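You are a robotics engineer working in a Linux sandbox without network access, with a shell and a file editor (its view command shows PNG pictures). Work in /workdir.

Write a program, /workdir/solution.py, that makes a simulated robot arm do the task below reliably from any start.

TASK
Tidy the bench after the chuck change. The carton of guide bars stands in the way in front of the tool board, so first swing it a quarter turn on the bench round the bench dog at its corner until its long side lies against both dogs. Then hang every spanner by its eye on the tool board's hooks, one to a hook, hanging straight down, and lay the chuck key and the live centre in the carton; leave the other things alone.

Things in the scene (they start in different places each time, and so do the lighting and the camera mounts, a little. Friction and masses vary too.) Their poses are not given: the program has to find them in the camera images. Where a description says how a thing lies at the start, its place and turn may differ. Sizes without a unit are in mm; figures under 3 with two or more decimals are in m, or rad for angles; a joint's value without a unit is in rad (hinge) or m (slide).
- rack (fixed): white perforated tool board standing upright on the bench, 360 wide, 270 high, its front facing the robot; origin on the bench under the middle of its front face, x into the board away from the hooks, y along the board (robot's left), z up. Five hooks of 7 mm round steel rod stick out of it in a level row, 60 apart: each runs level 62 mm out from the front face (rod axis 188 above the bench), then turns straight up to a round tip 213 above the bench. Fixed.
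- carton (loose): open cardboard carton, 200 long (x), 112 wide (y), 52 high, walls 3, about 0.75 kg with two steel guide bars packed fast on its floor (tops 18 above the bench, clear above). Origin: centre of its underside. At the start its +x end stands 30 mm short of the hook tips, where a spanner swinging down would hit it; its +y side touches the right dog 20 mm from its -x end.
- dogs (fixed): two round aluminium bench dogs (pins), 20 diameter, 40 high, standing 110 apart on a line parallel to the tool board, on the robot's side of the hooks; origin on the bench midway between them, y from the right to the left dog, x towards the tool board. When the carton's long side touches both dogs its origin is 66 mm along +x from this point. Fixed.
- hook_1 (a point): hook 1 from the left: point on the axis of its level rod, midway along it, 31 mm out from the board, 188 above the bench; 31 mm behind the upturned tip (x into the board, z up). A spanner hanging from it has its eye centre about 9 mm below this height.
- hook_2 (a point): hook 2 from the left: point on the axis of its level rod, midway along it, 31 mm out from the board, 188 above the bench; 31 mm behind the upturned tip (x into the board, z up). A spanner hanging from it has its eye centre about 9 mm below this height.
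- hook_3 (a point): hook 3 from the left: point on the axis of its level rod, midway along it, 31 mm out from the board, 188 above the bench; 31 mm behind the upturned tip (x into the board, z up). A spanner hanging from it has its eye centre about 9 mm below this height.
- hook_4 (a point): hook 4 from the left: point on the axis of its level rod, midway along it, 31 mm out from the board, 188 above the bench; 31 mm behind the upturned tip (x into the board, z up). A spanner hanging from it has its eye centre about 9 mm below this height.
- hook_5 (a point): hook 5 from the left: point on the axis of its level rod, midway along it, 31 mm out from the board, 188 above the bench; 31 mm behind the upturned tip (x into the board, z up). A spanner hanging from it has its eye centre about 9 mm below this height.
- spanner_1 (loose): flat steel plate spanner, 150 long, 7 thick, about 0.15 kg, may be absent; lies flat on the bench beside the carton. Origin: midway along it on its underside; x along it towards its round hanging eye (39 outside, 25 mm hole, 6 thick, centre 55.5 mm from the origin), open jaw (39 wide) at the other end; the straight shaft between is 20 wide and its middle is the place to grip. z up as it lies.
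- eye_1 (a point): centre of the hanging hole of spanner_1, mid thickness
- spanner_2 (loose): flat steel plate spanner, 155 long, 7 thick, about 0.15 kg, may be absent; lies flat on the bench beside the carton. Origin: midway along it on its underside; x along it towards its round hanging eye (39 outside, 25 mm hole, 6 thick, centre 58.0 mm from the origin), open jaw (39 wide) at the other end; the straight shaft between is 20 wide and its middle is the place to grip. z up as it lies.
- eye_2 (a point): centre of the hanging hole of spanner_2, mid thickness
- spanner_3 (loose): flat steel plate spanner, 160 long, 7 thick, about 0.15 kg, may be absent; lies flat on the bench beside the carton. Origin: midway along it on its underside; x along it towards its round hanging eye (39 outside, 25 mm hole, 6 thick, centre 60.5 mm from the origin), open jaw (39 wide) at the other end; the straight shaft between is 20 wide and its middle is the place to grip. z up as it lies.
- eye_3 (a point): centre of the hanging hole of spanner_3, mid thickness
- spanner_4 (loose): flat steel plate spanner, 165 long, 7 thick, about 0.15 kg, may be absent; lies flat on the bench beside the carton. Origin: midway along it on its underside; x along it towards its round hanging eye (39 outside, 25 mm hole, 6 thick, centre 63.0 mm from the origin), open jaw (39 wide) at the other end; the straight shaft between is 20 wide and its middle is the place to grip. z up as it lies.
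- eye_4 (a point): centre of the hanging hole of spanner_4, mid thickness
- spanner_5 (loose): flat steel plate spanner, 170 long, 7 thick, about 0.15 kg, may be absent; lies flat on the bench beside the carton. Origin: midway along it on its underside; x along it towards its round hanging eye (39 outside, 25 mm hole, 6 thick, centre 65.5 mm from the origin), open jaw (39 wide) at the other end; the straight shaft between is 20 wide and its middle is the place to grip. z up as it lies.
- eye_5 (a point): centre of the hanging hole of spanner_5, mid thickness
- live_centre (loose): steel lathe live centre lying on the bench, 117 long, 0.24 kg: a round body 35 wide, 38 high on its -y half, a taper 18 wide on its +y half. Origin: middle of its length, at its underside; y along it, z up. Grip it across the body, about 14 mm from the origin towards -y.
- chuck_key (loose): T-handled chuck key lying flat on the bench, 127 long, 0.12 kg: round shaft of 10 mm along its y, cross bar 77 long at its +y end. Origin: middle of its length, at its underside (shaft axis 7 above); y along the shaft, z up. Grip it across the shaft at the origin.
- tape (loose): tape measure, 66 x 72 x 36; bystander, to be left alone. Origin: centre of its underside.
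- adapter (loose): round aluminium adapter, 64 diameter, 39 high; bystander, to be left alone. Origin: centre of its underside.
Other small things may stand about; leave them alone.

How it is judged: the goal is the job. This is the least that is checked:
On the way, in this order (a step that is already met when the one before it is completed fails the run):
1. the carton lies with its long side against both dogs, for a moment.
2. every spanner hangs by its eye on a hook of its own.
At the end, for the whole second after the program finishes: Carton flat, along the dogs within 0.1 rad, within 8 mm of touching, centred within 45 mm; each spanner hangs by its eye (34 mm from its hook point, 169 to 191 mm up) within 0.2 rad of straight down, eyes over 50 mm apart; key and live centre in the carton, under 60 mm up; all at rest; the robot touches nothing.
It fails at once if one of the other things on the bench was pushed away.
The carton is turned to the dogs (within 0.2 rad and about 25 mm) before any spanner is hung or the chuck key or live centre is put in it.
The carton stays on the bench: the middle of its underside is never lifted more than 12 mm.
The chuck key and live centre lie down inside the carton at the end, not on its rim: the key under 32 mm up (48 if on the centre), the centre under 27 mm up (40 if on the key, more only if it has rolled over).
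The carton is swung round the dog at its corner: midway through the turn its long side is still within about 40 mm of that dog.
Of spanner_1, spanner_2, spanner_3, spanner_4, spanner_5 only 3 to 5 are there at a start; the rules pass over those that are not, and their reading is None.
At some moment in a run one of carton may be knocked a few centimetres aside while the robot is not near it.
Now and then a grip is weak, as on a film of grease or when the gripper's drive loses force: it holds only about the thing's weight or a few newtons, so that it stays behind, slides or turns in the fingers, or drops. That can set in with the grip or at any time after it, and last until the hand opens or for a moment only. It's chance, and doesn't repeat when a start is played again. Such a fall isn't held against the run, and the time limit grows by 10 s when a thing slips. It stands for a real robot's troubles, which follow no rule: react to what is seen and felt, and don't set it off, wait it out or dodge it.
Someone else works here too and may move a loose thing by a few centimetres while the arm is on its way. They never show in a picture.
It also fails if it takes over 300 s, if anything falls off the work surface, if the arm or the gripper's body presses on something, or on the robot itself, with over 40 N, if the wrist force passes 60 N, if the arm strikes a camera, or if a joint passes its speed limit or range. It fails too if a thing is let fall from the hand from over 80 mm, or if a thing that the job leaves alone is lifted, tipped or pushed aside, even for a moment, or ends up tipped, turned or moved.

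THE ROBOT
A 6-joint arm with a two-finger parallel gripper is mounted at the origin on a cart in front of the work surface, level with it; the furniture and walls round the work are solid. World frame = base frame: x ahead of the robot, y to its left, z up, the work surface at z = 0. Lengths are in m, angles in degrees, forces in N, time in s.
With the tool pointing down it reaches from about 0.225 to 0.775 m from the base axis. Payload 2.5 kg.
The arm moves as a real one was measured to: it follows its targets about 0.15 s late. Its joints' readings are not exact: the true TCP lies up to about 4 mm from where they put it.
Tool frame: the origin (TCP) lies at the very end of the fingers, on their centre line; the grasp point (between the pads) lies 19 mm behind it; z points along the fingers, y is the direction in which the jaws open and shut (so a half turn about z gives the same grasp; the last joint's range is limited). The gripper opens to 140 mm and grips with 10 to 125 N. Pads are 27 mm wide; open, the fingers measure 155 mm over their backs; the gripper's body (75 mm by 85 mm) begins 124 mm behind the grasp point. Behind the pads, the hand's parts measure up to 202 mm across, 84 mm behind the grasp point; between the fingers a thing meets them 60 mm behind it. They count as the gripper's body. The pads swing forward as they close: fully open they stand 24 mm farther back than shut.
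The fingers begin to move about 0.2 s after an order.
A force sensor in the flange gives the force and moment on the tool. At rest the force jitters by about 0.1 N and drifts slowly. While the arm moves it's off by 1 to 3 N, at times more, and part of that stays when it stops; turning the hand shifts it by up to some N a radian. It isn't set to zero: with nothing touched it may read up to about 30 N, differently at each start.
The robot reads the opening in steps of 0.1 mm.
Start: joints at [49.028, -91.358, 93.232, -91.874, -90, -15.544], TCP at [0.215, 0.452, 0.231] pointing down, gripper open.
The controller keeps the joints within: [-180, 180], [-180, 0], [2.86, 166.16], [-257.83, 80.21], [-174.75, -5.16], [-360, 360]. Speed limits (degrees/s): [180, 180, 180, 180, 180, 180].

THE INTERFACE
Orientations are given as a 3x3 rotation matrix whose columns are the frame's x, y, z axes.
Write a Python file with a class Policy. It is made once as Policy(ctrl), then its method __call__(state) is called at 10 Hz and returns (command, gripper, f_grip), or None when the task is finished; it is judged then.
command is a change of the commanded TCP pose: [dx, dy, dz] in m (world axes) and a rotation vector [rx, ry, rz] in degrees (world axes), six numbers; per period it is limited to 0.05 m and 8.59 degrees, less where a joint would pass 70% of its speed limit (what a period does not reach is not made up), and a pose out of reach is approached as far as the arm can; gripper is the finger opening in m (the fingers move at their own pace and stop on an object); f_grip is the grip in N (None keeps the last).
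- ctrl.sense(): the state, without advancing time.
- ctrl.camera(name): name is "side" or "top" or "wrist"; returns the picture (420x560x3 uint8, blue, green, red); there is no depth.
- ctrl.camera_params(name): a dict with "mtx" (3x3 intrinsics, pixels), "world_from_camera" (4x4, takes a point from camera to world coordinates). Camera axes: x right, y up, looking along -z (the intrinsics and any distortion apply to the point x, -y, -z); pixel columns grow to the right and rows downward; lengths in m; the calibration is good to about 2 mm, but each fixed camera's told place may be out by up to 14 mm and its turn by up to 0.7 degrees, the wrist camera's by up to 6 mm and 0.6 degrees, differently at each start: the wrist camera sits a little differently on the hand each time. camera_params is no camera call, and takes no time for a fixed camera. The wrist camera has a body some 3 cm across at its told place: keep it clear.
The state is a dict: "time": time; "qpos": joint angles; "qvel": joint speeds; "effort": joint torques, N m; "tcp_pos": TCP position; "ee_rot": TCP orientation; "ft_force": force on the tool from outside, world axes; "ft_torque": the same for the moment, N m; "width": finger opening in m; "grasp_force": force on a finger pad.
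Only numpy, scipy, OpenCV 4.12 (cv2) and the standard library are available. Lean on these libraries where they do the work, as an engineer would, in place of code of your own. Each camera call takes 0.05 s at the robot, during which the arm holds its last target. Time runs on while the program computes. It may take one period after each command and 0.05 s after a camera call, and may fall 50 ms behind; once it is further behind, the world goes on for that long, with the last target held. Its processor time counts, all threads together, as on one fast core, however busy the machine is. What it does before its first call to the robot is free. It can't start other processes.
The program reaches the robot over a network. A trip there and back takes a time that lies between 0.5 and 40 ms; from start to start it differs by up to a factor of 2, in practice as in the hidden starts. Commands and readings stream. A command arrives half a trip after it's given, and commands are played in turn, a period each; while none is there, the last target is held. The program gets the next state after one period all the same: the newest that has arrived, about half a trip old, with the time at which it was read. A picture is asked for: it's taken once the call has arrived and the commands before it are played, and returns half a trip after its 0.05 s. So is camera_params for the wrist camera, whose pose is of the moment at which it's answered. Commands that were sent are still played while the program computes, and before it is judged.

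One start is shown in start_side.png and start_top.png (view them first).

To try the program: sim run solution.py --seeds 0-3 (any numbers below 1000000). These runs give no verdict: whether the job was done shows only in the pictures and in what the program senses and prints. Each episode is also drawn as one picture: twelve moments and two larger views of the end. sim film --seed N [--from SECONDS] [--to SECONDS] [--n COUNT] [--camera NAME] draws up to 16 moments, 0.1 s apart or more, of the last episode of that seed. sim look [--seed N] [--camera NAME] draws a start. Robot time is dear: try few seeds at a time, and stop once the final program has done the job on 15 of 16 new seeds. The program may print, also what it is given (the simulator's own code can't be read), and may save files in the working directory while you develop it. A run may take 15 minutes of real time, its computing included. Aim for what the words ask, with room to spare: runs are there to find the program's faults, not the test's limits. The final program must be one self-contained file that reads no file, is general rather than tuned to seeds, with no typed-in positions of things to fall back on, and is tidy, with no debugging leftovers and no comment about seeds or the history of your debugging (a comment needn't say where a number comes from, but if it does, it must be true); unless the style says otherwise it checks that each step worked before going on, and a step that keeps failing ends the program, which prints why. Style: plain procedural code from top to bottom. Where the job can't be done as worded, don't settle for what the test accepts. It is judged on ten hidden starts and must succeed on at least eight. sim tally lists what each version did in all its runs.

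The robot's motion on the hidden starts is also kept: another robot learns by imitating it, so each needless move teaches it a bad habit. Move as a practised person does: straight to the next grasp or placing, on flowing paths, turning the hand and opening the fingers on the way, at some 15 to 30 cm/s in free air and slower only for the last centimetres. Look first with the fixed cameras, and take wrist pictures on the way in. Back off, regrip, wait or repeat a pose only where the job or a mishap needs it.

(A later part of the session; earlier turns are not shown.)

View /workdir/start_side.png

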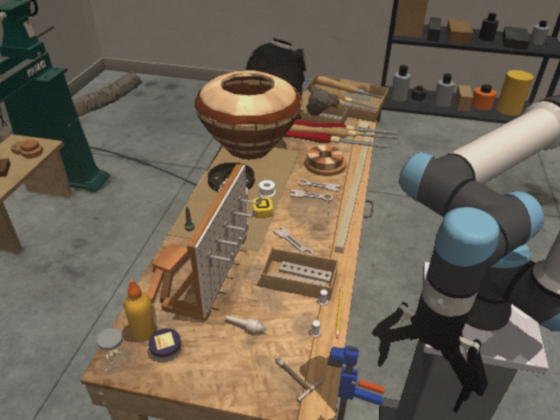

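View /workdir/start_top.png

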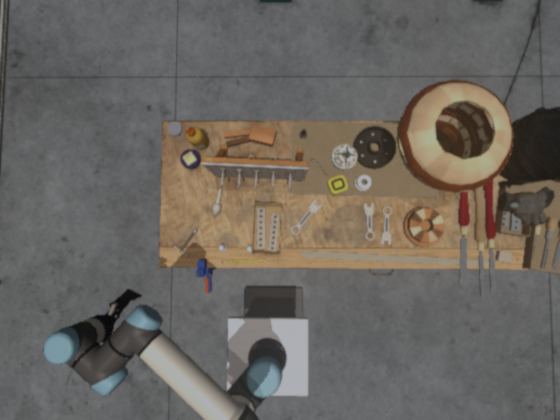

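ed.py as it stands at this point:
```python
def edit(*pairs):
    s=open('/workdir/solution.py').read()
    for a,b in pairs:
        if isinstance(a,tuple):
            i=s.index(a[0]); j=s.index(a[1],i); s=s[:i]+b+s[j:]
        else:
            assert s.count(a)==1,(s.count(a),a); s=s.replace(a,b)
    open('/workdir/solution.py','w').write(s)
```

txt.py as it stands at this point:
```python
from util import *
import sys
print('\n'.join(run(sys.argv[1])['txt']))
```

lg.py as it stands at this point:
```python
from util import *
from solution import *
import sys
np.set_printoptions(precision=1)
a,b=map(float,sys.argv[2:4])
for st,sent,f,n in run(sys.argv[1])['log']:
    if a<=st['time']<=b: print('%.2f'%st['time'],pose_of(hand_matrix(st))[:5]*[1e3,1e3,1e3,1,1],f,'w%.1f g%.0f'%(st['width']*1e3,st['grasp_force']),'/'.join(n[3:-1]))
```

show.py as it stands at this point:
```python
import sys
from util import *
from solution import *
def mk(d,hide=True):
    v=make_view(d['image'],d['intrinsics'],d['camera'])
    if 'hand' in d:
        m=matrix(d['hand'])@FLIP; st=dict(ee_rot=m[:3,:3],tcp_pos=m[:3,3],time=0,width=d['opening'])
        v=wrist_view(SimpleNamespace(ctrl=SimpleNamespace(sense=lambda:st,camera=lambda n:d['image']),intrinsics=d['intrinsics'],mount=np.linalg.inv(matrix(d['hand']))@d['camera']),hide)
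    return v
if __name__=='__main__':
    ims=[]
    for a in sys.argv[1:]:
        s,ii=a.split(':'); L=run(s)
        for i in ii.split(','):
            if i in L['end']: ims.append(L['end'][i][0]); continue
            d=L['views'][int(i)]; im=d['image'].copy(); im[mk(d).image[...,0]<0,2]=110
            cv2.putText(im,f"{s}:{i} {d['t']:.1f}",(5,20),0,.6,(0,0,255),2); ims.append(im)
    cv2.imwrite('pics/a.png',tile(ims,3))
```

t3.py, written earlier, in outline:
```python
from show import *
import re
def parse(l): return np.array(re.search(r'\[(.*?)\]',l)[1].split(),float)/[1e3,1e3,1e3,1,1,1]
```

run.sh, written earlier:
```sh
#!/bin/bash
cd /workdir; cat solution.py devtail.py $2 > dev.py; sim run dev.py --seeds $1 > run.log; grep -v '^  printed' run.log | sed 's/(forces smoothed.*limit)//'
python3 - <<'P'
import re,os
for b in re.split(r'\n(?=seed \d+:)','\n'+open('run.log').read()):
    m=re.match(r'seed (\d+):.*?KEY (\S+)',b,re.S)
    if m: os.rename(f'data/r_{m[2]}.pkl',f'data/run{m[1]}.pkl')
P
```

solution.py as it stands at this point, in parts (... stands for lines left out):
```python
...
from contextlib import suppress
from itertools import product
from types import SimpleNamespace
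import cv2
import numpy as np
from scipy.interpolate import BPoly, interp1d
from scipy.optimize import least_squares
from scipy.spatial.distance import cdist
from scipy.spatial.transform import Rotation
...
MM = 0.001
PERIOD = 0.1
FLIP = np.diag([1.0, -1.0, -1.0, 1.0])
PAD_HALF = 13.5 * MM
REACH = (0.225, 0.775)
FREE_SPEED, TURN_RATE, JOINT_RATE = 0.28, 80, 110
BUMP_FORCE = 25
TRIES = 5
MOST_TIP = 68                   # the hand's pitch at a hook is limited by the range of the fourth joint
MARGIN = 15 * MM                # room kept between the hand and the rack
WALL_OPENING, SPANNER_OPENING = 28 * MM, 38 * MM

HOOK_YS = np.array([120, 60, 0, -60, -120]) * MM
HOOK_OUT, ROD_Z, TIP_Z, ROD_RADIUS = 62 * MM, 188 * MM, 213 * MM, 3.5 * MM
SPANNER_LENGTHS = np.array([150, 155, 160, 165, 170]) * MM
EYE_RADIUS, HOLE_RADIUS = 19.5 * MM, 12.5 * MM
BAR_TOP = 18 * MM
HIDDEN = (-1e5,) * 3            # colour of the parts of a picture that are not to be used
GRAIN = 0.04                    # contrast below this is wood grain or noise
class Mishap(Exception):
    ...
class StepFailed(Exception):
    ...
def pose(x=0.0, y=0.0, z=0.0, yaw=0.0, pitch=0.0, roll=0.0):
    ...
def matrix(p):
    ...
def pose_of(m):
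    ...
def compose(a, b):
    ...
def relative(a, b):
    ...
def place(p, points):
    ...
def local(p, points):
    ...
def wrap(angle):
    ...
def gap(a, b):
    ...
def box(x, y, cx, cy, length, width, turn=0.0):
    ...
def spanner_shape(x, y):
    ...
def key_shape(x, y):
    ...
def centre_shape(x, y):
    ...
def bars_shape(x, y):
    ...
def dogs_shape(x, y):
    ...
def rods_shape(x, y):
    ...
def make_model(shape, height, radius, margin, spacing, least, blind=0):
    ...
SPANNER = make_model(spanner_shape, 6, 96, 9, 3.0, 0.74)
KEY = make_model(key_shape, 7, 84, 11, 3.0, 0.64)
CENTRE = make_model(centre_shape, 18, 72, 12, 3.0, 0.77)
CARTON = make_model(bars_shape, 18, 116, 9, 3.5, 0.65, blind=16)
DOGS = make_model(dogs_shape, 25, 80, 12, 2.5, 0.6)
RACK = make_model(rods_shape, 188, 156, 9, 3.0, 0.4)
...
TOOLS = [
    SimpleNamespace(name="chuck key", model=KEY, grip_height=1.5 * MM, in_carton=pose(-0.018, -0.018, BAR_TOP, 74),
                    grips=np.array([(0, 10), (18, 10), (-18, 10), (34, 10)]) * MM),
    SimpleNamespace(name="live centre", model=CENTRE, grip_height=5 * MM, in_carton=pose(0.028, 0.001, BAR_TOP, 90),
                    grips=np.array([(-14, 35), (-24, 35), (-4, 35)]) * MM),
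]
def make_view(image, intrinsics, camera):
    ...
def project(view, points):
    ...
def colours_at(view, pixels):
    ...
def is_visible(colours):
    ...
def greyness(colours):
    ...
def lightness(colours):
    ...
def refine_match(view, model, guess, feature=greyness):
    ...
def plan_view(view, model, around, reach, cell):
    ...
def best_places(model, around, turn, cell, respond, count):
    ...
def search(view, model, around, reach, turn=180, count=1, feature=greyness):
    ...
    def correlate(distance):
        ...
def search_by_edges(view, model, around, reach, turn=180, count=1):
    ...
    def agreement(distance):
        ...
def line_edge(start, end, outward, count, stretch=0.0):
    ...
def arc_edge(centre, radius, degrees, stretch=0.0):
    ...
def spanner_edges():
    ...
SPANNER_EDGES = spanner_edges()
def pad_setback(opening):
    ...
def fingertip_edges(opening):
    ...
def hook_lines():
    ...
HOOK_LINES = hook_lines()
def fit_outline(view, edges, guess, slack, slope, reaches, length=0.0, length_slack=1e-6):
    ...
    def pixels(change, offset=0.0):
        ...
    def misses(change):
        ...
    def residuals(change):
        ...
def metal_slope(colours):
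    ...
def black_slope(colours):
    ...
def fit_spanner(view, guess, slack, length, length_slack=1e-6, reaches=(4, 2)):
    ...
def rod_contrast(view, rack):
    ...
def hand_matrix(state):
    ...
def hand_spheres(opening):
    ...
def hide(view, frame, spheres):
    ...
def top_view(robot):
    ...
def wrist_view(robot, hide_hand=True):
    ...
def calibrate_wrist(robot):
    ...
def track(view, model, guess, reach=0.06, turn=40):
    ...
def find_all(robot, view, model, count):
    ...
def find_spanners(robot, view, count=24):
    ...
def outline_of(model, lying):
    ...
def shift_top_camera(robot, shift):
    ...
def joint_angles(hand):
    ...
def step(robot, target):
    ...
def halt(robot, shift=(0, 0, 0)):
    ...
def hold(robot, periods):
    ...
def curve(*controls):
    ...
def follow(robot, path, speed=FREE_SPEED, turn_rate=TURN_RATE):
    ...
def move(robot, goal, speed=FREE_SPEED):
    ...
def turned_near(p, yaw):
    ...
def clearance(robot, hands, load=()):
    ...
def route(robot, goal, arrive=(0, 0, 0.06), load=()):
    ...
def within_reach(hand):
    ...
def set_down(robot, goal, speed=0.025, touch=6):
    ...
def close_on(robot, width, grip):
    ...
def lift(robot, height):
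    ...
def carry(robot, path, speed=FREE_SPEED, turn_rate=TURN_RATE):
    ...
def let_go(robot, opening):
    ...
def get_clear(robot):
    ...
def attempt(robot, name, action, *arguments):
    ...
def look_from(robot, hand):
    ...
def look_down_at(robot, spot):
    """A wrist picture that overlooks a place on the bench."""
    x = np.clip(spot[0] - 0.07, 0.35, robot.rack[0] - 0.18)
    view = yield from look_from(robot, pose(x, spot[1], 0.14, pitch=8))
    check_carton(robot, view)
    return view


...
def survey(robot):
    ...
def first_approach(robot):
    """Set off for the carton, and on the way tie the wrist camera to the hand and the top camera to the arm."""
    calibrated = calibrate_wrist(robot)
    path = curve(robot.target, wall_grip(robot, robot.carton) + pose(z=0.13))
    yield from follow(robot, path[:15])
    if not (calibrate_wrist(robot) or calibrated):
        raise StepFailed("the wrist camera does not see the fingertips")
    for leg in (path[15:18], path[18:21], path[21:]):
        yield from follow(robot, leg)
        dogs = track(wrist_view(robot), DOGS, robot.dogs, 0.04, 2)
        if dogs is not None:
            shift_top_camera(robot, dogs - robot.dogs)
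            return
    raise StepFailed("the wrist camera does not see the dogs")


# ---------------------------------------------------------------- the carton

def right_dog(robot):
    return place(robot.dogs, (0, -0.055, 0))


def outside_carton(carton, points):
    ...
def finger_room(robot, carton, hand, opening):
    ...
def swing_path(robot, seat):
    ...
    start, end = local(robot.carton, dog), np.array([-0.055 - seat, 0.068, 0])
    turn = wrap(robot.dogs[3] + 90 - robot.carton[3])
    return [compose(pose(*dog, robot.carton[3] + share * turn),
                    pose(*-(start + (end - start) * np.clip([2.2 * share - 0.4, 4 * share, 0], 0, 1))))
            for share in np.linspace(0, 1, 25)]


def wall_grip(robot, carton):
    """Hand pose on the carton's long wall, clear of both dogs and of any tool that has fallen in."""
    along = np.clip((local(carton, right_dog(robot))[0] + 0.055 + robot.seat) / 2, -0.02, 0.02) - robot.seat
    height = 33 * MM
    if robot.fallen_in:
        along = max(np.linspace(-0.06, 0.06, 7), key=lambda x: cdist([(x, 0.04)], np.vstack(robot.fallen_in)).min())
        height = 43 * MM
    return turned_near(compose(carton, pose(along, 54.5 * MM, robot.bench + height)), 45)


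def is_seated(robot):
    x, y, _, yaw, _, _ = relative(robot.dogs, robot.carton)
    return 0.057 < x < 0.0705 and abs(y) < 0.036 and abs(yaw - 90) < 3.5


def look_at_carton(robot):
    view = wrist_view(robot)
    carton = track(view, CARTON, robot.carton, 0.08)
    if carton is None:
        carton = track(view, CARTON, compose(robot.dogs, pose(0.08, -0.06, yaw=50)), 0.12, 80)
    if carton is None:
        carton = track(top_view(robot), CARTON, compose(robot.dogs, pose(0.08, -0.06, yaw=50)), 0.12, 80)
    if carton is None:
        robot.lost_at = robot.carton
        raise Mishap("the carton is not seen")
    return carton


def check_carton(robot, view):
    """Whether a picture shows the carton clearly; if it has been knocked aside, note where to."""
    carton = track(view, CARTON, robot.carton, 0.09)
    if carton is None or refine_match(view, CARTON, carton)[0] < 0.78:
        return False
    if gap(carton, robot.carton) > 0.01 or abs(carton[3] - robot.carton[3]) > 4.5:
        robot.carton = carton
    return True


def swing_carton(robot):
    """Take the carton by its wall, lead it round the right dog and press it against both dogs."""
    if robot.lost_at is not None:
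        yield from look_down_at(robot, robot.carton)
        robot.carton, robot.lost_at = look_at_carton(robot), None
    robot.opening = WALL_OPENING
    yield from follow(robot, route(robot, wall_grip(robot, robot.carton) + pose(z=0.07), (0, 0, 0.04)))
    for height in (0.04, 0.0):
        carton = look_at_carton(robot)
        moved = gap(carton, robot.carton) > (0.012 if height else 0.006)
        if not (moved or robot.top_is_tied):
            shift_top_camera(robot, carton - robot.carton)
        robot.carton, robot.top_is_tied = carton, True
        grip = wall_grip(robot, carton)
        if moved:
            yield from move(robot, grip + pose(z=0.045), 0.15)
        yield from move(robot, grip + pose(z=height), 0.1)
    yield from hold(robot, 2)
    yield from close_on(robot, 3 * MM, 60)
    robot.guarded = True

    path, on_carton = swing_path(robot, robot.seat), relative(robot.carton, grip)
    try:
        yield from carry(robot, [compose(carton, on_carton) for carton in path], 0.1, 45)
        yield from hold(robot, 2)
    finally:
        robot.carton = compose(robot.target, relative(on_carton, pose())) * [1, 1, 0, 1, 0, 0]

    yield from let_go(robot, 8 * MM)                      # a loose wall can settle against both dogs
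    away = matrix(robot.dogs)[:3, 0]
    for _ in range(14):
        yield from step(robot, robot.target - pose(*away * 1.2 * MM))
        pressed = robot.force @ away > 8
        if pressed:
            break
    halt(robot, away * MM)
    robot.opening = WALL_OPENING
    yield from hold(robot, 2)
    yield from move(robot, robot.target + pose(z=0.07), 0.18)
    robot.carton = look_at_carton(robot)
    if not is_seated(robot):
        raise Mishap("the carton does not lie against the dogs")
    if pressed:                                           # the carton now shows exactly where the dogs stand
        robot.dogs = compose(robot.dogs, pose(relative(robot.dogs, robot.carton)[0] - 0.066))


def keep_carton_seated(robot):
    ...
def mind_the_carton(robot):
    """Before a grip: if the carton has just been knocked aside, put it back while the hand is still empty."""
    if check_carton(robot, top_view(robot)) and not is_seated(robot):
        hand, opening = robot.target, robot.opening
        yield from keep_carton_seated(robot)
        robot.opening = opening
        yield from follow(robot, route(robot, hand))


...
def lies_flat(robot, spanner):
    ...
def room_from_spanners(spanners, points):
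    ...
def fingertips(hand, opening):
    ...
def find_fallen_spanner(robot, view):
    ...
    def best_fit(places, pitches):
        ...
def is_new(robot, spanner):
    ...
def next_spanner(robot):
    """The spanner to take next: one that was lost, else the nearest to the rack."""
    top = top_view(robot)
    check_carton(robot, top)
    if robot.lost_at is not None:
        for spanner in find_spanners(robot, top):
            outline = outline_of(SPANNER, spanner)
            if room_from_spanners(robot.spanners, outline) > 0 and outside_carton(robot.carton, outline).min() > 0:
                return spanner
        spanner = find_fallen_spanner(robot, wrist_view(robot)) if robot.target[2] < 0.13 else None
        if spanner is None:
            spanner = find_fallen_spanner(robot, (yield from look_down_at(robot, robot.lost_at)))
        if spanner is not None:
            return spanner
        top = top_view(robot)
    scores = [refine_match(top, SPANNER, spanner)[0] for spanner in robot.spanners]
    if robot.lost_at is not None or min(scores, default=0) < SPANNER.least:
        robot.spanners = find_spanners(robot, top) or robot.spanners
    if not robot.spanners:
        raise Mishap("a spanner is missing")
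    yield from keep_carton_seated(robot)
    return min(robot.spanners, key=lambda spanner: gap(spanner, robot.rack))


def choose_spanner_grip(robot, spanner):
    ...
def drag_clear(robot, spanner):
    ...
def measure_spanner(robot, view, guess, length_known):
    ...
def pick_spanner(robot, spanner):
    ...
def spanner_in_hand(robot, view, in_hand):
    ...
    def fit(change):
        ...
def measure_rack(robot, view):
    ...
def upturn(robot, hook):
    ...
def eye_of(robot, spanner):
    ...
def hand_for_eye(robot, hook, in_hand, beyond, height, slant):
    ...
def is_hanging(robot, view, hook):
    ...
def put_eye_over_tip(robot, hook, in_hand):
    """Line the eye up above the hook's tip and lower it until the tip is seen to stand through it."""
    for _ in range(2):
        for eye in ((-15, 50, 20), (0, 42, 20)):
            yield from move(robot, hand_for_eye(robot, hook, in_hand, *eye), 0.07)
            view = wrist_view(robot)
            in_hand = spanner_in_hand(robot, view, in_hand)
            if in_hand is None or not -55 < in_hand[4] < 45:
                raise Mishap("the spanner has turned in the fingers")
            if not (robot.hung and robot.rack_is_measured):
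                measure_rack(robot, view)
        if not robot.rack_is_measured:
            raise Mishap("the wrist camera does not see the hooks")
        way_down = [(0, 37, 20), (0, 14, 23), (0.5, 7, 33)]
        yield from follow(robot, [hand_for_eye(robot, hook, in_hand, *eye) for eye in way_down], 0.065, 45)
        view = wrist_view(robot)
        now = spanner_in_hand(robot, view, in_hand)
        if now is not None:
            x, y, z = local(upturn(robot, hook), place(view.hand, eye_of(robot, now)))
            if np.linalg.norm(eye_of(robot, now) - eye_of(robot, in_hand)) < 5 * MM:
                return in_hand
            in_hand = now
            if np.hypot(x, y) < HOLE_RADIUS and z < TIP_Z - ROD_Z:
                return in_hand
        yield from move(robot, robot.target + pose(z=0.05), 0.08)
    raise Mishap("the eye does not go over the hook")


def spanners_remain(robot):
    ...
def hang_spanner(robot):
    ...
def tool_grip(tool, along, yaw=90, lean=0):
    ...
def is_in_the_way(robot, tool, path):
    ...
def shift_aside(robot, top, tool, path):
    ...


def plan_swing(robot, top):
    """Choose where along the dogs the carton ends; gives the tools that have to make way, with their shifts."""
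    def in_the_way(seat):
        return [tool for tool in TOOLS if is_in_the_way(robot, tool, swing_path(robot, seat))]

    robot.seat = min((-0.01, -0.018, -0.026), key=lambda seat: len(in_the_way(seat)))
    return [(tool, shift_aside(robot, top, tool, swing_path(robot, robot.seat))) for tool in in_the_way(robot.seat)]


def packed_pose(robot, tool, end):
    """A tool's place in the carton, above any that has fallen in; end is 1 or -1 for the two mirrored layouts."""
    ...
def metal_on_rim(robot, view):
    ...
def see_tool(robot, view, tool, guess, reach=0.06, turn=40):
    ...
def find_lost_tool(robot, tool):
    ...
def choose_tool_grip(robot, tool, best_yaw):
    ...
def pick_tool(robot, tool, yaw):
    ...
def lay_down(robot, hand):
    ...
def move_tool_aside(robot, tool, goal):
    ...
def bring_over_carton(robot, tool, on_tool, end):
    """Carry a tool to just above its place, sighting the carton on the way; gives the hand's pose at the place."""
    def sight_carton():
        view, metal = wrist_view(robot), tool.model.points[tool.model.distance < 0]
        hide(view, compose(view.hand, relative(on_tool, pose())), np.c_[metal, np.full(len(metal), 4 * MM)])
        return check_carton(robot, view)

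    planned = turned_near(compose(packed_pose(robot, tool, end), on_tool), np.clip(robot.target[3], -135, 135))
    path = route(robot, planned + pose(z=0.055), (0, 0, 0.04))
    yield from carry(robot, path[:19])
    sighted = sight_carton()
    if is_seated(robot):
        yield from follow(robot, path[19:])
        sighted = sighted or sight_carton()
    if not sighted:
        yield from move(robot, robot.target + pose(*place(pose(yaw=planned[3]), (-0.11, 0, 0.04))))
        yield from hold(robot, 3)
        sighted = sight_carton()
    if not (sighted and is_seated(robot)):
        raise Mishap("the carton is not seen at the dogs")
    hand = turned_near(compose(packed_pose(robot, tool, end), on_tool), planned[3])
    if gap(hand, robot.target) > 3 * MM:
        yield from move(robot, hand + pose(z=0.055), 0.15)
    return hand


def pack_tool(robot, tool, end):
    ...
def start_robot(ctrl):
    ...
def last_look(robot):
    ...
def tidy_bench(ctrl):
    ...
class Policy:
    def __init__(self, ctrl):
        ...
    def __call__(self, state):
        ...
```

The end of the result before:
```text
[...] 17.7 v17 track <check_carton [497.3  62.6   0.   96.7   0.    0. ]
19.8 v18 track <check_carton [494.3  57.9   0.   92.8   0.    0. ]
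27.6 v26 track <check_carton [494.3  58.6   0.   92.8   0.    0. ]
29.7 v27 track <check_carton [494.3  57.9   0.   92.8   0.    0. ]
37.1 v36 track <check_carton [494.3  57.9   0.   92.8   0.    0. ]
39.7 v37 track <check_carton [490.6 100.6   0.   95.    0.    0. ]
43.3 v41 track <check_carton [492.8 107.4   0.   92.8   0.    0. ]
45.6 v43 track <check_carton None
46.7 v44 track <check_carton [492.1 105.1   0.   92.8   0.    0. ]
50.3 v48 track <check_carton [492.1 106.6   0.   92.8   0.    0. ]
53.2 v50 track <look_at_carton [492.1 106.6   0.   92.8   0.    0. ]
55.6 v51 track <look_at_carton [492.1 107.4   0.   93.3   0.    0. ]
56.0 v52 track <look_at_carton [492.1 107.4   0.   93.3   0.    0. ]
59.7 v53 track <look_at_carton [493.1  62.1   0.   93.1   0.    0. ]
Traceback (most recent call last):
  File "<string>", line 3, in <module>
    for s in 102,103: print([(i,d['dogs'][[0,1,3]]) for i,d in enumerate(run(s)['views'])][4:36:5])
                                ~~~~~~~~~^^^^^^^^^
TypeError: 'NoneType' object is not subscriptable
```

```bash
cd /workdir; python3 - <<'E'
from ed import edit
edit(("def check_carton(robot, view):","def check_carton(robot, view, least=0.88):"),("carton)[0] < 0.78:","carton)[0] < least:"),
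("    check_carton(robot, view)\n    return view","    check_carton(robot, view, 0.78)\n    return view"),
("return check_carton(robot, view)","return check_carton(robot, view, 0.78)"),
("def is_seated(robot):\n",'def is_seated(robot, leeway=0.032):\n    """Whether the carton lies against both dogs, no more than the leeway off their middle."""\n'),("abs(y) < 0.036","abs(y) < leeway"),
("    if is_seated(robot):\n        yield from follow(robot, path[19:])","    if is_seated(robot, LATE_LEEWAY):\n        yield from follow(robot, path[19:])"),
("(sighted and is_seated(robot))","(sighted and is_seated(robot, LATE_LEEWAY))"),
("    yield from keep_carton_seated(robot)\n    yield from hold(robot, 3)","    if not is_seated(robot, LATE_LEEWAY):\n        yield from keep_carton_seated(robot)\n        yield from hold(robot, 4)"),
("WALL_OPENING, SPANNER_OPENING =","LATE_LEEWAY = 39 * MM           # how far off the dogs' middle the carton may lie once a tool is on its way in\nWALL_OPENING, SPANNER_OPENING ="),
("-0.018, -0.026)","-0.018, -0.025)"))
E
awk 'length>120{print NR": "$0}' solution.py; sim run solution.py --seeds 200-207 | sed 's/(forces smoothed.*limit)//' | grep -v printed:
```

```text
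seed 200: ran (79.92 s, 1.48 s of it while the program computed)
  peaks : {'wrist_N': 19.84, 'joint_speed': 0.63}
    Done: 5 spanners hung, chuck key and live centre in the carton.
seed 201: ran (70.33 s, 1.27 s of it while the program computed)
  peaks : {'wrist_N': 19.1, 'joint_speed': 0.62}; upsets: ['carton knocked at 45.2 s']
    46.6 s: the carton has been knocked aside
    Done: 3 spanners hung, chuck key and live centre in the carton.
seed 202: ran (67.75 s, 1.13 s of it while the program computed)
  peaks : {'wrist_N': 18.69, 'joint_speed': 0.62}; upsets: ['carton knocked at 22.6 s']
    Done: 4 spanners hung, chuck key and live centre in the carton.
seed 203: ran (94.99 s, 1.47 s of it while the program computed)
  peaks : {'wrist_N': 20.29, 'joint_speed': 0.62}; upsets: ['spanner_1 was moved 23 mm at 10.2 s', 'carton knocked at 27.3 s']
    31.5 s: the carton has been knocked aside
    75.3 s, packing the chuck key: it slipped out of the fingers
    Done: 5 spanners hung, chuck key and live centre in the carton.
seed 204: ran (69.15 s, 1.34 s of it while the program computed)
  peaks : {'wrist_N': 17.73, 'joint_speed': 0.62}; upsets: ['carton knocked at 60.1 s']
    Done: 4 spanners hung, chuck key and live centre in the carton.
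seed 205: ran (88.58 s, 1.52 s of it while the program computed)
  peaks : {'wrist_N': 19.62, 'joint_speed': 0.62}; upsets: ['spanner_1 was moved 21 mm at 21.3 s', 'carton knocked at 51.8 s']
    53.2 s: the carton has been knocked aside
    Done: 5 spanners hung, chuck key and live centre in the carton.
seed 206: ran (91.18 s, 2.0 s of it while the program computed)
  peaks : {'wrist_N': 19.96, 'joint_speed': 0.61}; upsets: ['spanner_1 was moved 22 mm at 11.9 s', 'carton knocked at 60.4 s']
    24.8 s, hanging a spanner: it slipped out of the fingers
    62.2 s, packing the chuck key: the carton is not seen at the dogs
    66.2 s: the carton has been knocked aside
    Done: 4 spanners hung, chuck key and live centre in the carton.
seed 207: stopped at 14.32 s: the force at the wrist passed 60 N (14.32 s, 0.65 s of it while the program computed)
  peaks : {'wrist_N': 60.49, 'joint_speed': 0.39}; upsets: ['carton knocked at 10.2 s', 'spanner_2 was moved 16 mm at 11.3 s']
    10.9 s: the carton has been knocked aside
seed 200 drawn, picture: /workdir/pics/film_71_200.png
seed 201 drawn, picture: /workdir/pics/film_71_201.png
seed 202 drawn, picture: /workdir/pics/film_71_202.png
seed 203 drawn, picture: /workdir/pics/film_71_203.png
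seed 204 drawn, picture: /workdir/pics/film_71_204.png
seed 205 drawn, picture: /workdir/pics/film_71_205.png
seed 206 drawn, picture: /workdir/pics/film_71_206.png
seed 207 drawn, picture: /workdir/pics/film_71_207.png
8 run
```

```bash
cd /workdir; cat > stop.py <<'E'
_call=_P.__call__
_P.__call__=lambda s,st: None if st['time']>13.9 else _call(s,st)
E
./run.sh 207 stop.py; python3 txt.py 207 | awk '$1>8' | cut -c1-140; python3 lg.py 207 12.6 14.2; python3 show.py 207:-4,-3,-2,-1,wrist,side
```

View /workdir/pics/a.png

```text
seed 207: ran (15.39 s, 0.68 s of it while the program computed)
  peaks : {'wrist_N': 19.74, 'joint_speed': 0.39}; upsets: ['carton knocked at 10.2 s', 'spanner_2 was moved 16 mm at 11.3 s']
    10.9 s: the carton has been knocked aside
    KEY 0.461521 hung []
seed 207 drawn, picture: /workdir/pics/film_72_207.png
1 run
8.8 v6 track <look_at_carton [494.2  82.1   0.   90.    0.    0. ]
8.8 v6 is_seated <swing_carton True
8.8 v7 track <check_carton [497.2  81.4   0.   89.4   0.    0. ]
8.8 v7 check_carton <next_spanner True
8.8 v7 is_seated <keep_carton_seated True
8.8 v7 choose_spanner_grip <pick_spanner [ -6.1   0.    5.6   0.  -20.    0. ]
10.9 v8 track <check_carton [495.9  25.4   0.   90.6   0.    0. ]
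10.9 v8 check_carton <mind_the_carton True
10.9 v8 is_seated <mind_the_carton False
10.9 v8 is_seated <keep_carton_seated False
13.0 v9 track <look_at_carton [495.2  26.1   0.   89.4   0.    0. ]
13.5 v10 track <look_at_carton [494.4  26.1   0.   90.    0.    0. ]
12.63 [484.9 -53.  136.2  38.2  -5. ] [ 0.3  0.4 -0.6] w28.0 g0 pick_spanner/mind_the_carton/keep_carton_seated/attempt/swing_carton/follow
12.73 [478.8 -37.8 135.4  45.8  -4.2] [ 0.2  0.1 -0.8] w28.0 g0 pick_spanner/mind_the_carton/keep_carton_seated/attempt/swing_carton/follow
12.83 [472.6 -22.4 133.8  53.4  -3.4] [-1.3 -0.1 -0.1] w28.0 g0 pick_spanner/mind_the_carton/keep_carton_seated/attempt/swing_carton/follow
12.93 [466.3  -6.9 131.4  61.1  -2.7] [ 0.3  1.3 -0.5] w28.0 g0 pick_spanner/mind_the_carton/keep_carton_seated/attempt/swing_carton/follow
13.03 [460.    8.8 127.8  68.7  -2. ] [1.4 0.2 0.8] w28.0 g0 pick_spanner/mind_the_carton/keep_carton_seated/attempt/swing_carton/move/follow
13.18 [452.1  28.2 120.3  77.9  -1.1] [ 0.4  1.3 -0.3] w28.0 g0 pick_spanner/mind_the_carton/keep_carton_seated/attempt/swing_carton/move/follow
13.28 [448.1  38.3 113.7  82.6  -0.7] [-0.1  0.8  1.1] w28.0 g0 pick_spanner/mind_the_carton/keep_carton_seated/attempt/swing_carton/move/follow
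13.38 [444.6  46.9 105.3  86.5  -0.3] [ 0.1  0.5 -0.2] w28.0 g0 pick_spanner/mind_the_carton/keep_carton_seated/attempt/swing_carton/move/follow
13.48 [442.4  52.5  96.3  88.8  -0.1] [-1.   0.4 -0.3] w28.0 g0 pick_spanner/mind_the_carton/keep_carton_seated/attempt/swing_carton/move/follow
13.64 [441.2  55.5  85.8  89.7  -0. ] [0.5 0.2 0.8] w28.0 g0 pick_spanner/mind_the_carton/keep_carton_seated/attempt/swing_carton/move/follow
13.74 [441.1  56.   79.6  89.7  -0. ] [1.1 0.2 0.1] w28.0 g0 pick_spanner/mind_the_carton/keep_carton_seated/attempt/swing_carton/move/follow
13.84 [441.   56.3  72.4  89.6  -0. ] [ 1.1  0.1 -0.4] w28.0 g0 pick_spanner/mind_the_carton/keep_carton_seated/attempt/swing_carton/move/follow
13.94 [440.8  56.4  64.7  89.6  -0. ] [ 1.1  0.1 -0.4] w28.0 g0 pick_spanner/mind_the_carton/keep_carton_seated/attempt/swing_carton/move/follow
```

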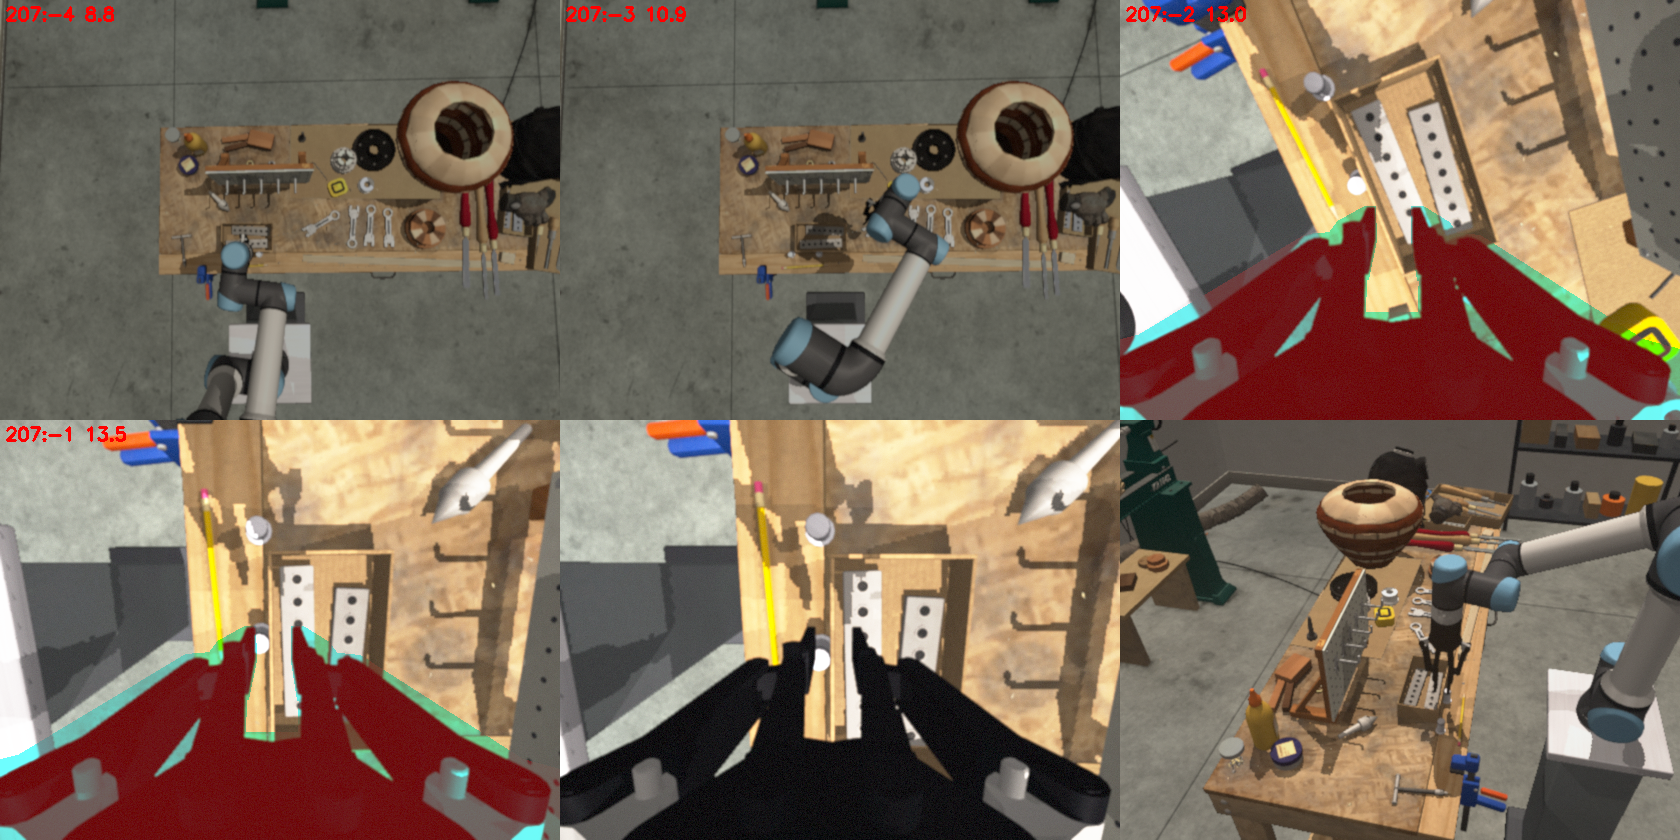

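```bash
cd /workdir; python3 - <<'E'
from ed import edit
edit((("def wall_grip","def is_seated"),'''def wall_grip(robot):
    """Hand pose on the carton's long wall, clear of the dogs all along the swing and of tools that have fallen in.

    Where that leaves little room the fingers take only the top of the wall, above the dogs.
    """
    dogs = place(robot.dogs, [(0, -0.055, 0), (0, 0.055, 0)])
    x, y, _ = np.vstack([local(carton, dogs) for carton in swing_path(robot, robot.seat)]).T
    places = sorted(np.linspace(-0.06, 0.06, 31), key=abs)

    def room(along):
        return min(0.015, box(x, y, along, 0.07, 2 * PAD_HALF, 0.03).min() - 0.01)

    if robot.fallen_in:
        along = max(places, key=lambda along: cdist([(along, 0.04)], np.vstack(robot.fallen_in)).min())
    else:
        along = max(places, key=room)
    height = 43.5 * MM if robot.fallen_in or room(along) < 9 * MM else 33 * MM
    return turned_near(compose(robot.carton, pose(along, 54.5 * MM, robot.bench + height)), 45)


'''),("wall_grip(robot, carton)\n","wall_grip(robot)\n"))
E
sed -i 's/wall_grip(robot, robot.carton)/wall_grip(robot)/' solution.py; ./run.sh 207; ./run.sh 4; python3 txt.py 207 | grep 'look_at'; python3 lg.py 207 14 18.2 | cut -c1-90
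```

```text
seed 207: ran (22.94 s, 0.57 s of it while the program computed)
  peaks : {'wrist_N': 31.66, 'joint_speed': 0.24}
    6.0 s, swinging the carton: the hand met something
    9.7 s, swinging the carton: the hand met something
    13.2 s, swinging the carton: the hand met something
    16.7 s, swinging the carton: the hand met something
    20.3 s, swinging the carton: the hand met something
    Stopped at 21.5 s: swinging the carton failed 5 times, last because the hand met something
    KEY 0.461521 hung []
seed 207 drawn, picture: /workdir/pics/film_73_207.png
1 run
seed 4: ran (69.93 s, 1.46 s of it while the program computed)
  peaks : {'wrist_N': 21.04, 'joint_speed': 0.63}
    Done: 4 spanners hung, chuck key and live centre in the carton.
    KEY 0.499629 hung [1, 2, 3, 4]
seed 4 drawn, picture: /workdir/pics/film_74_4.png
1 run
2.9 v4 track <look_at_carton [512.8 -29.2   0.   -0.6   0.    0. ]
3.2 v5 track <look_at_carton [512. -30.   0.  -0.   0.   0.]
7.4 v6 track <look_at_carton [509.6  35.8   0.   53.6   0.    0. ]
7.8 v7 track <look_at_carton [508.8  35.1   0.   53.    0.    0. ]
11.1 v8 track <look_at_carton [506.2  52.7   0.   66.9   0.    0. ]
11.5 v9 track <look_at_carton [506.2  52.7   0.   66.9   0.    0. ]
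14.6 v10 track <look_at_carton [505.1  60.    0.   72.5   0.    0. ]
15.0 v11 track <look_at_carton [504.4  59.3   0.   72.5   0.    0. ]
18.1 v12 track <look_at_carton [503.1  65.9   0.   77.7   0.    0. ]
18.5 v13 track <look_at_carton [502.4  65.9   0.   77.2   0.    0. ]
14.07 [452.   75.4  41.4  71.6  -0. ] [-0.5  0.1 -1.4] w16.5 g0 hold
14.18 [452.2  75.4  51.1  71.6  -0. ] [-0.7  0.6  0.1] w16.5 g0 hold
14.28 [452.3  75.4  62.2  71.6  -0. ] [-0.4 -0.  -0.9] w16.5 g0 hold
14.38 [452.4  75.4  71.3  71.6  -0. ] [0.5 0.  0.7] w16.5 g0 follow
14.47 [452.2  75.5  77.2  71.8  -0. ] [-0.1  0.1 -0.1] w16.5 g0 follow
14.57 [450.5  75.9  81.4  72.7  -0. ] [-0.2 -0.   0.1] w16.5 g0 move/follow
14.73 [446.7  77.2  87.6  75.3  -0. ] [ 0.4 -0.   0.3] w28.0 g0 move/follow
14.83 [444.4  77.9  90.6  76.8  -0. ] [-0.2  0.7  0.8] w28.0 g0 move/follow
14.93 [443.2  78.5  92.4  77.8  -0. ] [-0.3  0.5  0.3] w28.0 g0 move/follow
15.03 [444.2  78.4  90.9  77.5  -0. ] [-0.1  0.1  0.6] w28.0 g0 move/follow
15.18 [447.9  77.6  84.2  75.5   0. ] [-0.3 -0.1 -0.7] w28.0 g0 move/follow
15.28 [450.4  77.   78.5  74.1   0. ] [0.2 0.4 0.4] w28.0 g0 move/follow
15.38 [452.1  76.5  71.5  73.1   0. ] [ 0.6 -0.2  0.2] w28.0 g0 move/follow
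15.48 [452.8  76.2  64.3  72.7   0. ] [-0. -0.  1.] w28.0 g0 move/follow
15.58 [452.9  76.1  56.7  72.6   0. ] [-0.2 -0.6 -1.1] w28.0 g0 hold
15.68 [452.7  75.9  49.   72.5   0. ] [ 0.2 -1.   0.3] w28.0 g0 hold
15.78 [452.6  75.8  42.3  72.5  -0. ] [-0.3  0.4 -0.2] w28.0 g0 close_on/hold
15.88 [452.5  75.7  37.5  72.5  -0. ] [-0.3  0.4 -0.1] w28.0 g0 close_on/hold
15.98 [452.4  75.6  34.5  72.5  -0. ] [ 0.1 -0.2 -0.7] w28.0 g0 close_on/hold
16.08 [452.4  75.7  33.4  72.5  -0. ] [ 0.5 -0.1 -0.4] w5.6 g0 close_on/hold
16.18 [452.6  75.6  33.4  72.5  -0. ] [-3.4 -0.1  8.9] w1.5 g34 close_on/hold
16.28 [452.6  75.6  33.4  72.5   0. ] [-3.7 -0.5 10. ] w1.5 g34 
16.38 [452.5  75.7  33.4  72.6  -0. ] [ 0.4 -0.9  4.6] w1.5 g34 
16.48 [451.5  75.9  33.4  73.1  -0. ] [ 2.2 -1.9  1.6] w1.5 g34 
16.58 [449.2  76.7  33.4  74.4  -0. ] [ 12.5  -4.3 -10.7] w1.5 g36 
16.68 [446.2  77.5  33.6  76.5  -0. ] [ 20.   -7.4 -13.9] w1.6 g47 hold
16.78 [443.9  78.2  33.9  78.6  -0.1] [ 20.1  -6.7 -11.1] w1.7 g56 hold
16.88 [446.9  77.5  33.4  77.7  -0. ] [ 9.9 -1.1 -3.9] w1.5 g36 hold
16.98 [448.4  77.2  33.2  76.9   0. ] [-9.   4.8 24.8] w1.5 g36 let_go/hold
17.08 [449.1  77.1  33.2  76.7   0. ] [-9.3  5.3 25.1] w1.5 g36 let_go/hold
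17.18 [449.3  77.1  33.3  76.6   0. ] [-9.1  5.  24.7] w1.5 g36 let_go/hold
17.28 [448.6  76.7  32.2  76.5  -0. ] [-2.   1.1 -2.4] w16.2 g0 move/follow
17.38 [448.5  76.7  32.4  76.5  -0. ] [-2.1  0.6 -2.4] w16.5 g0 move/follow
17.48 [448.4  76.7  35.   76.5  -0. ] [-0.8  1.2 -2.1] w16.5 g0 move/follow
17.58 [448.5  76.7  41.3  76.5  -0. ] [-0.3  0.6 -2. ] w16.5 g0 hold
17.68 [448.6  76.7  51.1  76.5  -0. ] [ 0.5 -0.3 -1. ] w16.5 g0 hold
17.78 [448.7  76.6  62.1  76.5  -0. ] [-0.   0.2 -0.1] w16.5 g0 hold
17.88 [448.8  76.6  71.2  76.5  -0. ] [-0.   0.2  0.1] w16.5 g0 follow
17.98 [448.5  76.7  77.2  76.6  -0. ] [-0.1  0.1  0.3] w16.5 g0 follow
18.08 [447.   77.2  81.4  77.5  -0. ] [ 0.4 -0.3 -0.2] w16.5 g0 move/follow
```

```bash
cd /workdir; python3 txt.py 207 | head -9|cut -c1-120; python3 - <<'E'
from t3 import *
np.set_printoptions(precision=1)
k=np.array([1e3,1e3,1e3,1,1,1])
for s in (207,0,1,2,3,4,5,6,7,8,9,10,11,13,20,22,102,103,107):
    R=run(s);V=R['views'];T=R['txt']
    ls=[l for l in T if '<look_at' in l][:3]; c0=parse(ls[1]);c1=parse(ls[2]); dg=V[int(ls[2].split()[1][1:])]['dogs']
    print(s,'top',(relative(V[1]['carton'],V[1]['dogs'])*k)[[0,1,3]],(local(V[1]['carton'],place(V[1]['dogs'],(0,-.055,0)))*1e3)[:2],'used',(local(c0,place(dg,(0,-.055,0)))*1e3)[:2],'seat',(relative(dg,c1)*k)[[0,3]],'from carton',(relative(compose(c0,pose(-.08,.121)),c1)*k)[[0,3]])
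E
python3 show.py 207:2,3,4,5,7,9
```

View /workdir/pics/a.png

```text
0.0 v0 find_all <survey ([427.8 335.2   0.  -84.1   0.    0. ])
0.0 v0 find_all <survey ([624.5 188.    0.  -44.7   0.    0. ])
0.0 v0 find_all <find_spanners ([ 535.8 -219.2    0.   -60.3    0.     0. ], [ 515.8 -484.8    0.     0.7    0.     0. ]
0.0 v1 fit_outline <calibrate_wrist (1.00, [213.4 457.9 231.3  64.5   0.   -0. ], 0.0000)
1.8 v2 fit_outline <calibrate_wrist (1.00, [337.2 266.  202.2  37.    0.   -0. ], 0.0000)
2.1 v3 track <first_approach [415.6  92.7   0.  -13.9   0.    0. ]
2.9 v4 track <look_at_carton [512.8 -29.2   0.   -0.6   0.    0. ]
3.2 v5 track <look_at_carton [512. -30.   0.  -0.   0.   0.]
7.4 v6 track <look_at_carton [509.6  35.8   0.   53.6   0.    0. ]
207 top [-81.7 122.8   0. ] [-81.7  67.8] used [-95.9  67.7] seat [93.5 53. ] from carton [77.6 53.6]
0 top [-80.9 122.7  -0.8] [-81.6  67.7] used [-84.9  60.8] seat [65.9 90.5] from carton [61.8 89.7]
1 top [-81.7 122.8   0. ] [-81.7  67.8] used [-82.2  67.9] seat [65.9 89.8] from carton [63.6 90. ]
2 top [-82.7 124.    0. ] [-82.7  69. ] used [-81.8  66.2] seat [66.8 90. ] from carton [65.1 90. ]
3 top [-84.  122.7   0.8] [-83.2  67.7] used [-82.6  73.7] seat [66.  89.4] from carton [62.5 90.3]
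4 top [-82.6 121.6   0. ] [-82.6  66.6] used [-81.2  68.1] seat [62.7 91.1] from carton [61.8 90.6]
5 top [-79.3 121.8   0. ] [-79.3  66.8] used [-77.7  66.9] seat [62.7 88.8] from carton [63.8 90.5]
6 top [-83.3 122.7  -0. ] [-83.3  67.7] used [-83.1  68.5] seat [66.  89.2] from carton [62.7 89.4]
7 top [-83.3 122.4  -0. ] [-83.3  67.4] used [-84.7  66.6] seat [65.4 90.8] from carton [60.9 90.6]
8 top [-81.5 122.5  -0. ] [-81.5  67.5] used [-80.5  66.7] seat [65.1 89.6] from carton [63.8 90.6]
9 top [-79.2 122.5   0. ] [-79.2  67.5] used [-78.8  67.6] seat [62.3 90.9] from carton [64.2 90. ]
10 top [-81.5 121.7  -0. ] [-81.5  66.7] used [-82.6  67.4] seat [63.8 90.9] from carton [61.5 90.5]
11 top [-81.9 123.4   0. ] [-81.9  68.4] used [-80.1  66.9] seat [62.8 89. ] from carton [62. 90.]
13 top [-83.3 122.6  -0. ] [-83.3  67.6] used [-83.9  66.8] seat [63.6 90. ] from carton [59.3 90.5]
20 top [-82.5 122.5  -0. ] [-82.5  67.5] used [-84.9  67.6] seat [65.4 91.1] from carton [61.  90.5]
22 top [-79.2 123.5  -0. ] [-79.2  68.5] used [-78.9  69.3] seat [63.1 90.6] from carton [64.7 90. ]
102 top [-84.  121.7  -0. ] [-84.   66.7] used [-84.7  65.8] seat [64.3 90. ] from carton [59.1 90.6]
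103 top [-81.4 122.6  -0. ] [-81.4  67.6] used [-82.   66.8] seat [65.  89.5] from carton [62.5 90. ]
107 top [-80. 121.   0.] [-80.  66.] used [-80.   66.7] seat [62.  90.6] from carton [62.  90.6]
```

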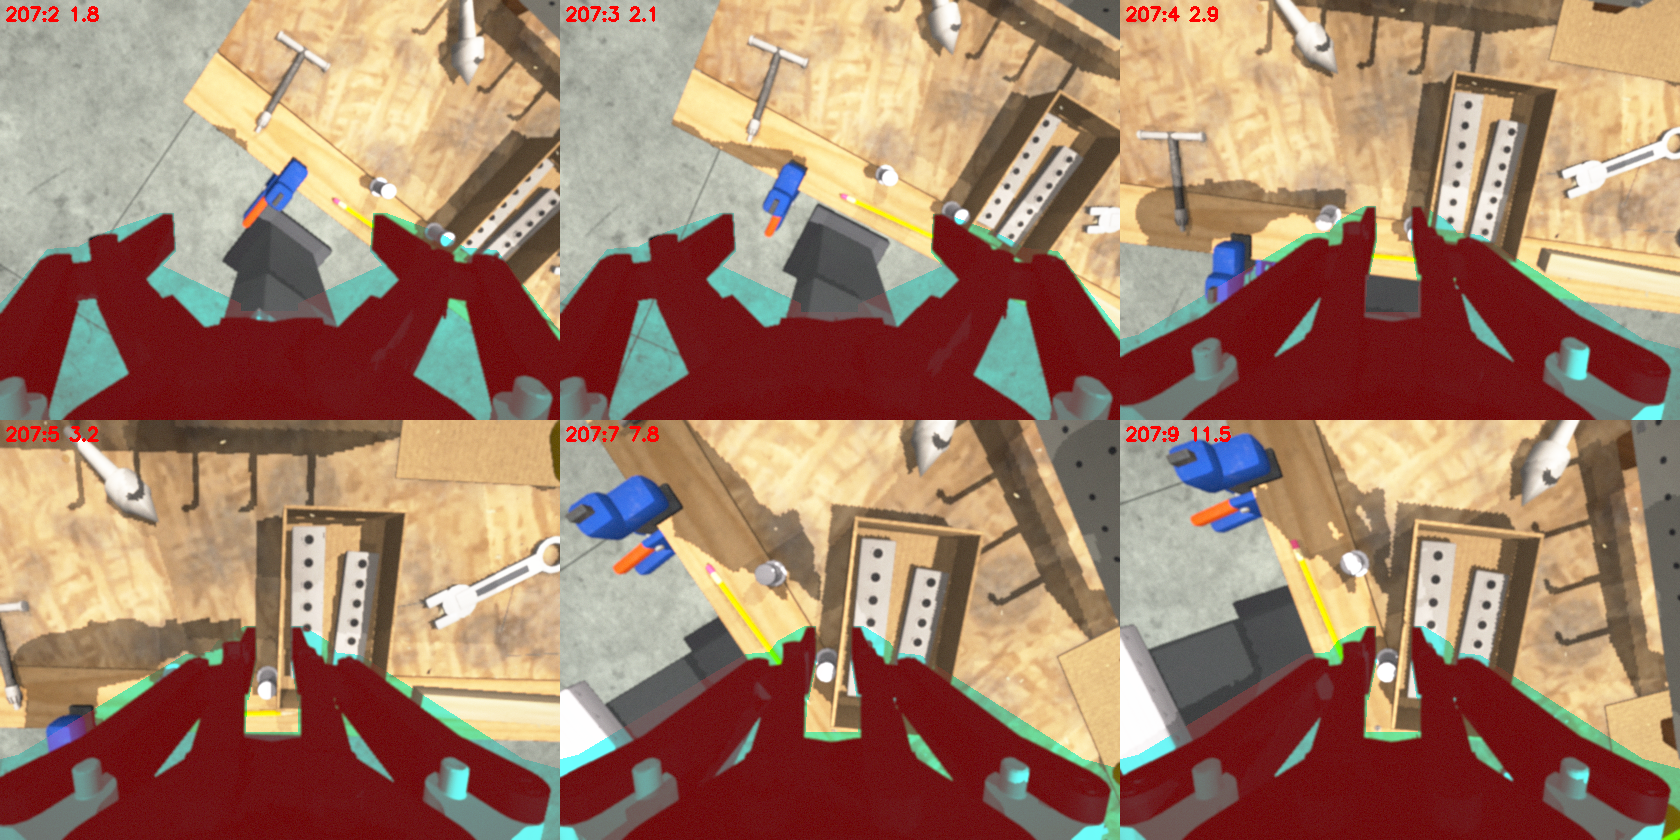

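```bash
cd /workdir; python3 - <<'E'
from ed import edit
edit((("        dogs = track(wrist_view(robot), DOGS","# ---------------------------------------------------------------- the carton"),'''        view = wrist_view(robot)
        near, far = track(view, CARTON, robot.carton, 0.1), track(top_view(robot), CARTON, robot.carton, 0.09)
        if near is not None and far is not None and refine_match(view, CARTON, near)[0] > 0.8:
            robot.carton = far
            shift_top_camera(robot, near - far)
            return
    raise StepFailed("the wrist camera does not see the carton")


'''))
E
python3 - <<'E'
from t3 import *
for s in (207,0,1,2,3,4,5,6,7,8,9,10,11,13,20,22,102,103,107):
    R=run(s);d=R['views'][3];v=mk(d);c0=parse([l for l in R['txt'] if '<look_at' in l][1])
    n=track(v,CARTON,d['carton'],.1);print(s,None if n is None else (round(refine_match(v,CARTON,n)[0],2),((n-c0)[:2]*1e3).round(1)))
E
./run.sh 207; python3 txt.py 207 | grep 'look_at'
```

```text
207 (np.float64(0.79), array([-0. , -5.3]))
0 (np.float64(0.8), array([-2.3, -6.6]))
1 (np.float64(0.78), array([-0.5, -7.3]))
2 (np.float64(0.83), array([ 0.4, -7. ]))
3 (np.float64(0.81), array([-0.2, -5.7]))
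4 (np.float64(0.83), array([-0.7, -4.5]))
5 (np.float64(0.85), array([-1.5, -5.5]))
6 (np.float64(0.82), array([-1. , -7.2]))
7 (np.float64(0.86), array([-0., -6.]))
8 (np.float64(0.84), array([-0. , -9.8]))
9 (np.float64(0.77), array([ 2.3, -6.7]))
10 (np.float64(0.81), array([-2.2, -4.5]))
11 (np.float64(0.85), array([ 1., -8.]))
13 (np.float64(0.83), array([ 1.5, -6.8]))
20 (np.float64(0.81), array([-2.2, -6. ]))
22 (np.float64(0.81), array([ 1.3, -5.3]))
102 (np.float64(0.85), array([ 1.2, -8.7]))
103 (np.float64(0.76), array([ 2., -8.]))
107 (np.float64(0.81), array([-0.8, -5. ]))
seed 207: ran (79.55 s, 2.12 s of it while the program computed)
  peaks : {'wrist_N': 17.28, 'joint_speed': 0.62}; upsets: ['carton knocked at 10.4 s', 'spanner_2 was moved 16 mm at 11.5 s']
    11.1 s: the carton has been knocked aside
    74.7 s, packing the live centre: the live centre lies on the carton's rim
    Done: 4 spanners hung, chuck key and live centre in the carton.
    KEY 0.461521 hung [1, 2, 3, 4]
seed 207 drawn, picture: /workdir/pics/film_75_207.png
1 run
3.2 v7 track <look_at_carton [512.  -29.2   0.   -0.6   0.    0. ]
3.6 v8 track <look_at_carton [512. -30.   0.   0.   0.   0.]
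9.0 v9 track <look_at_carton [494.2  82.6   0.   90.    0.    0. ]
13.2 v12 track <look_at_carton [494.9  26.4   0.   90.    0.    0. ]
13.7 v13 track <look_at_carton [494.2  27.1   0.   90.    0.    0. ]
17.4 v14 track <look_at_carton [493.2  81.9   0.   89.4   0.    0. ]
78.0 v67 track <look_at_carton [495.4  78.1   0.   89.4   0.    0. ]
```

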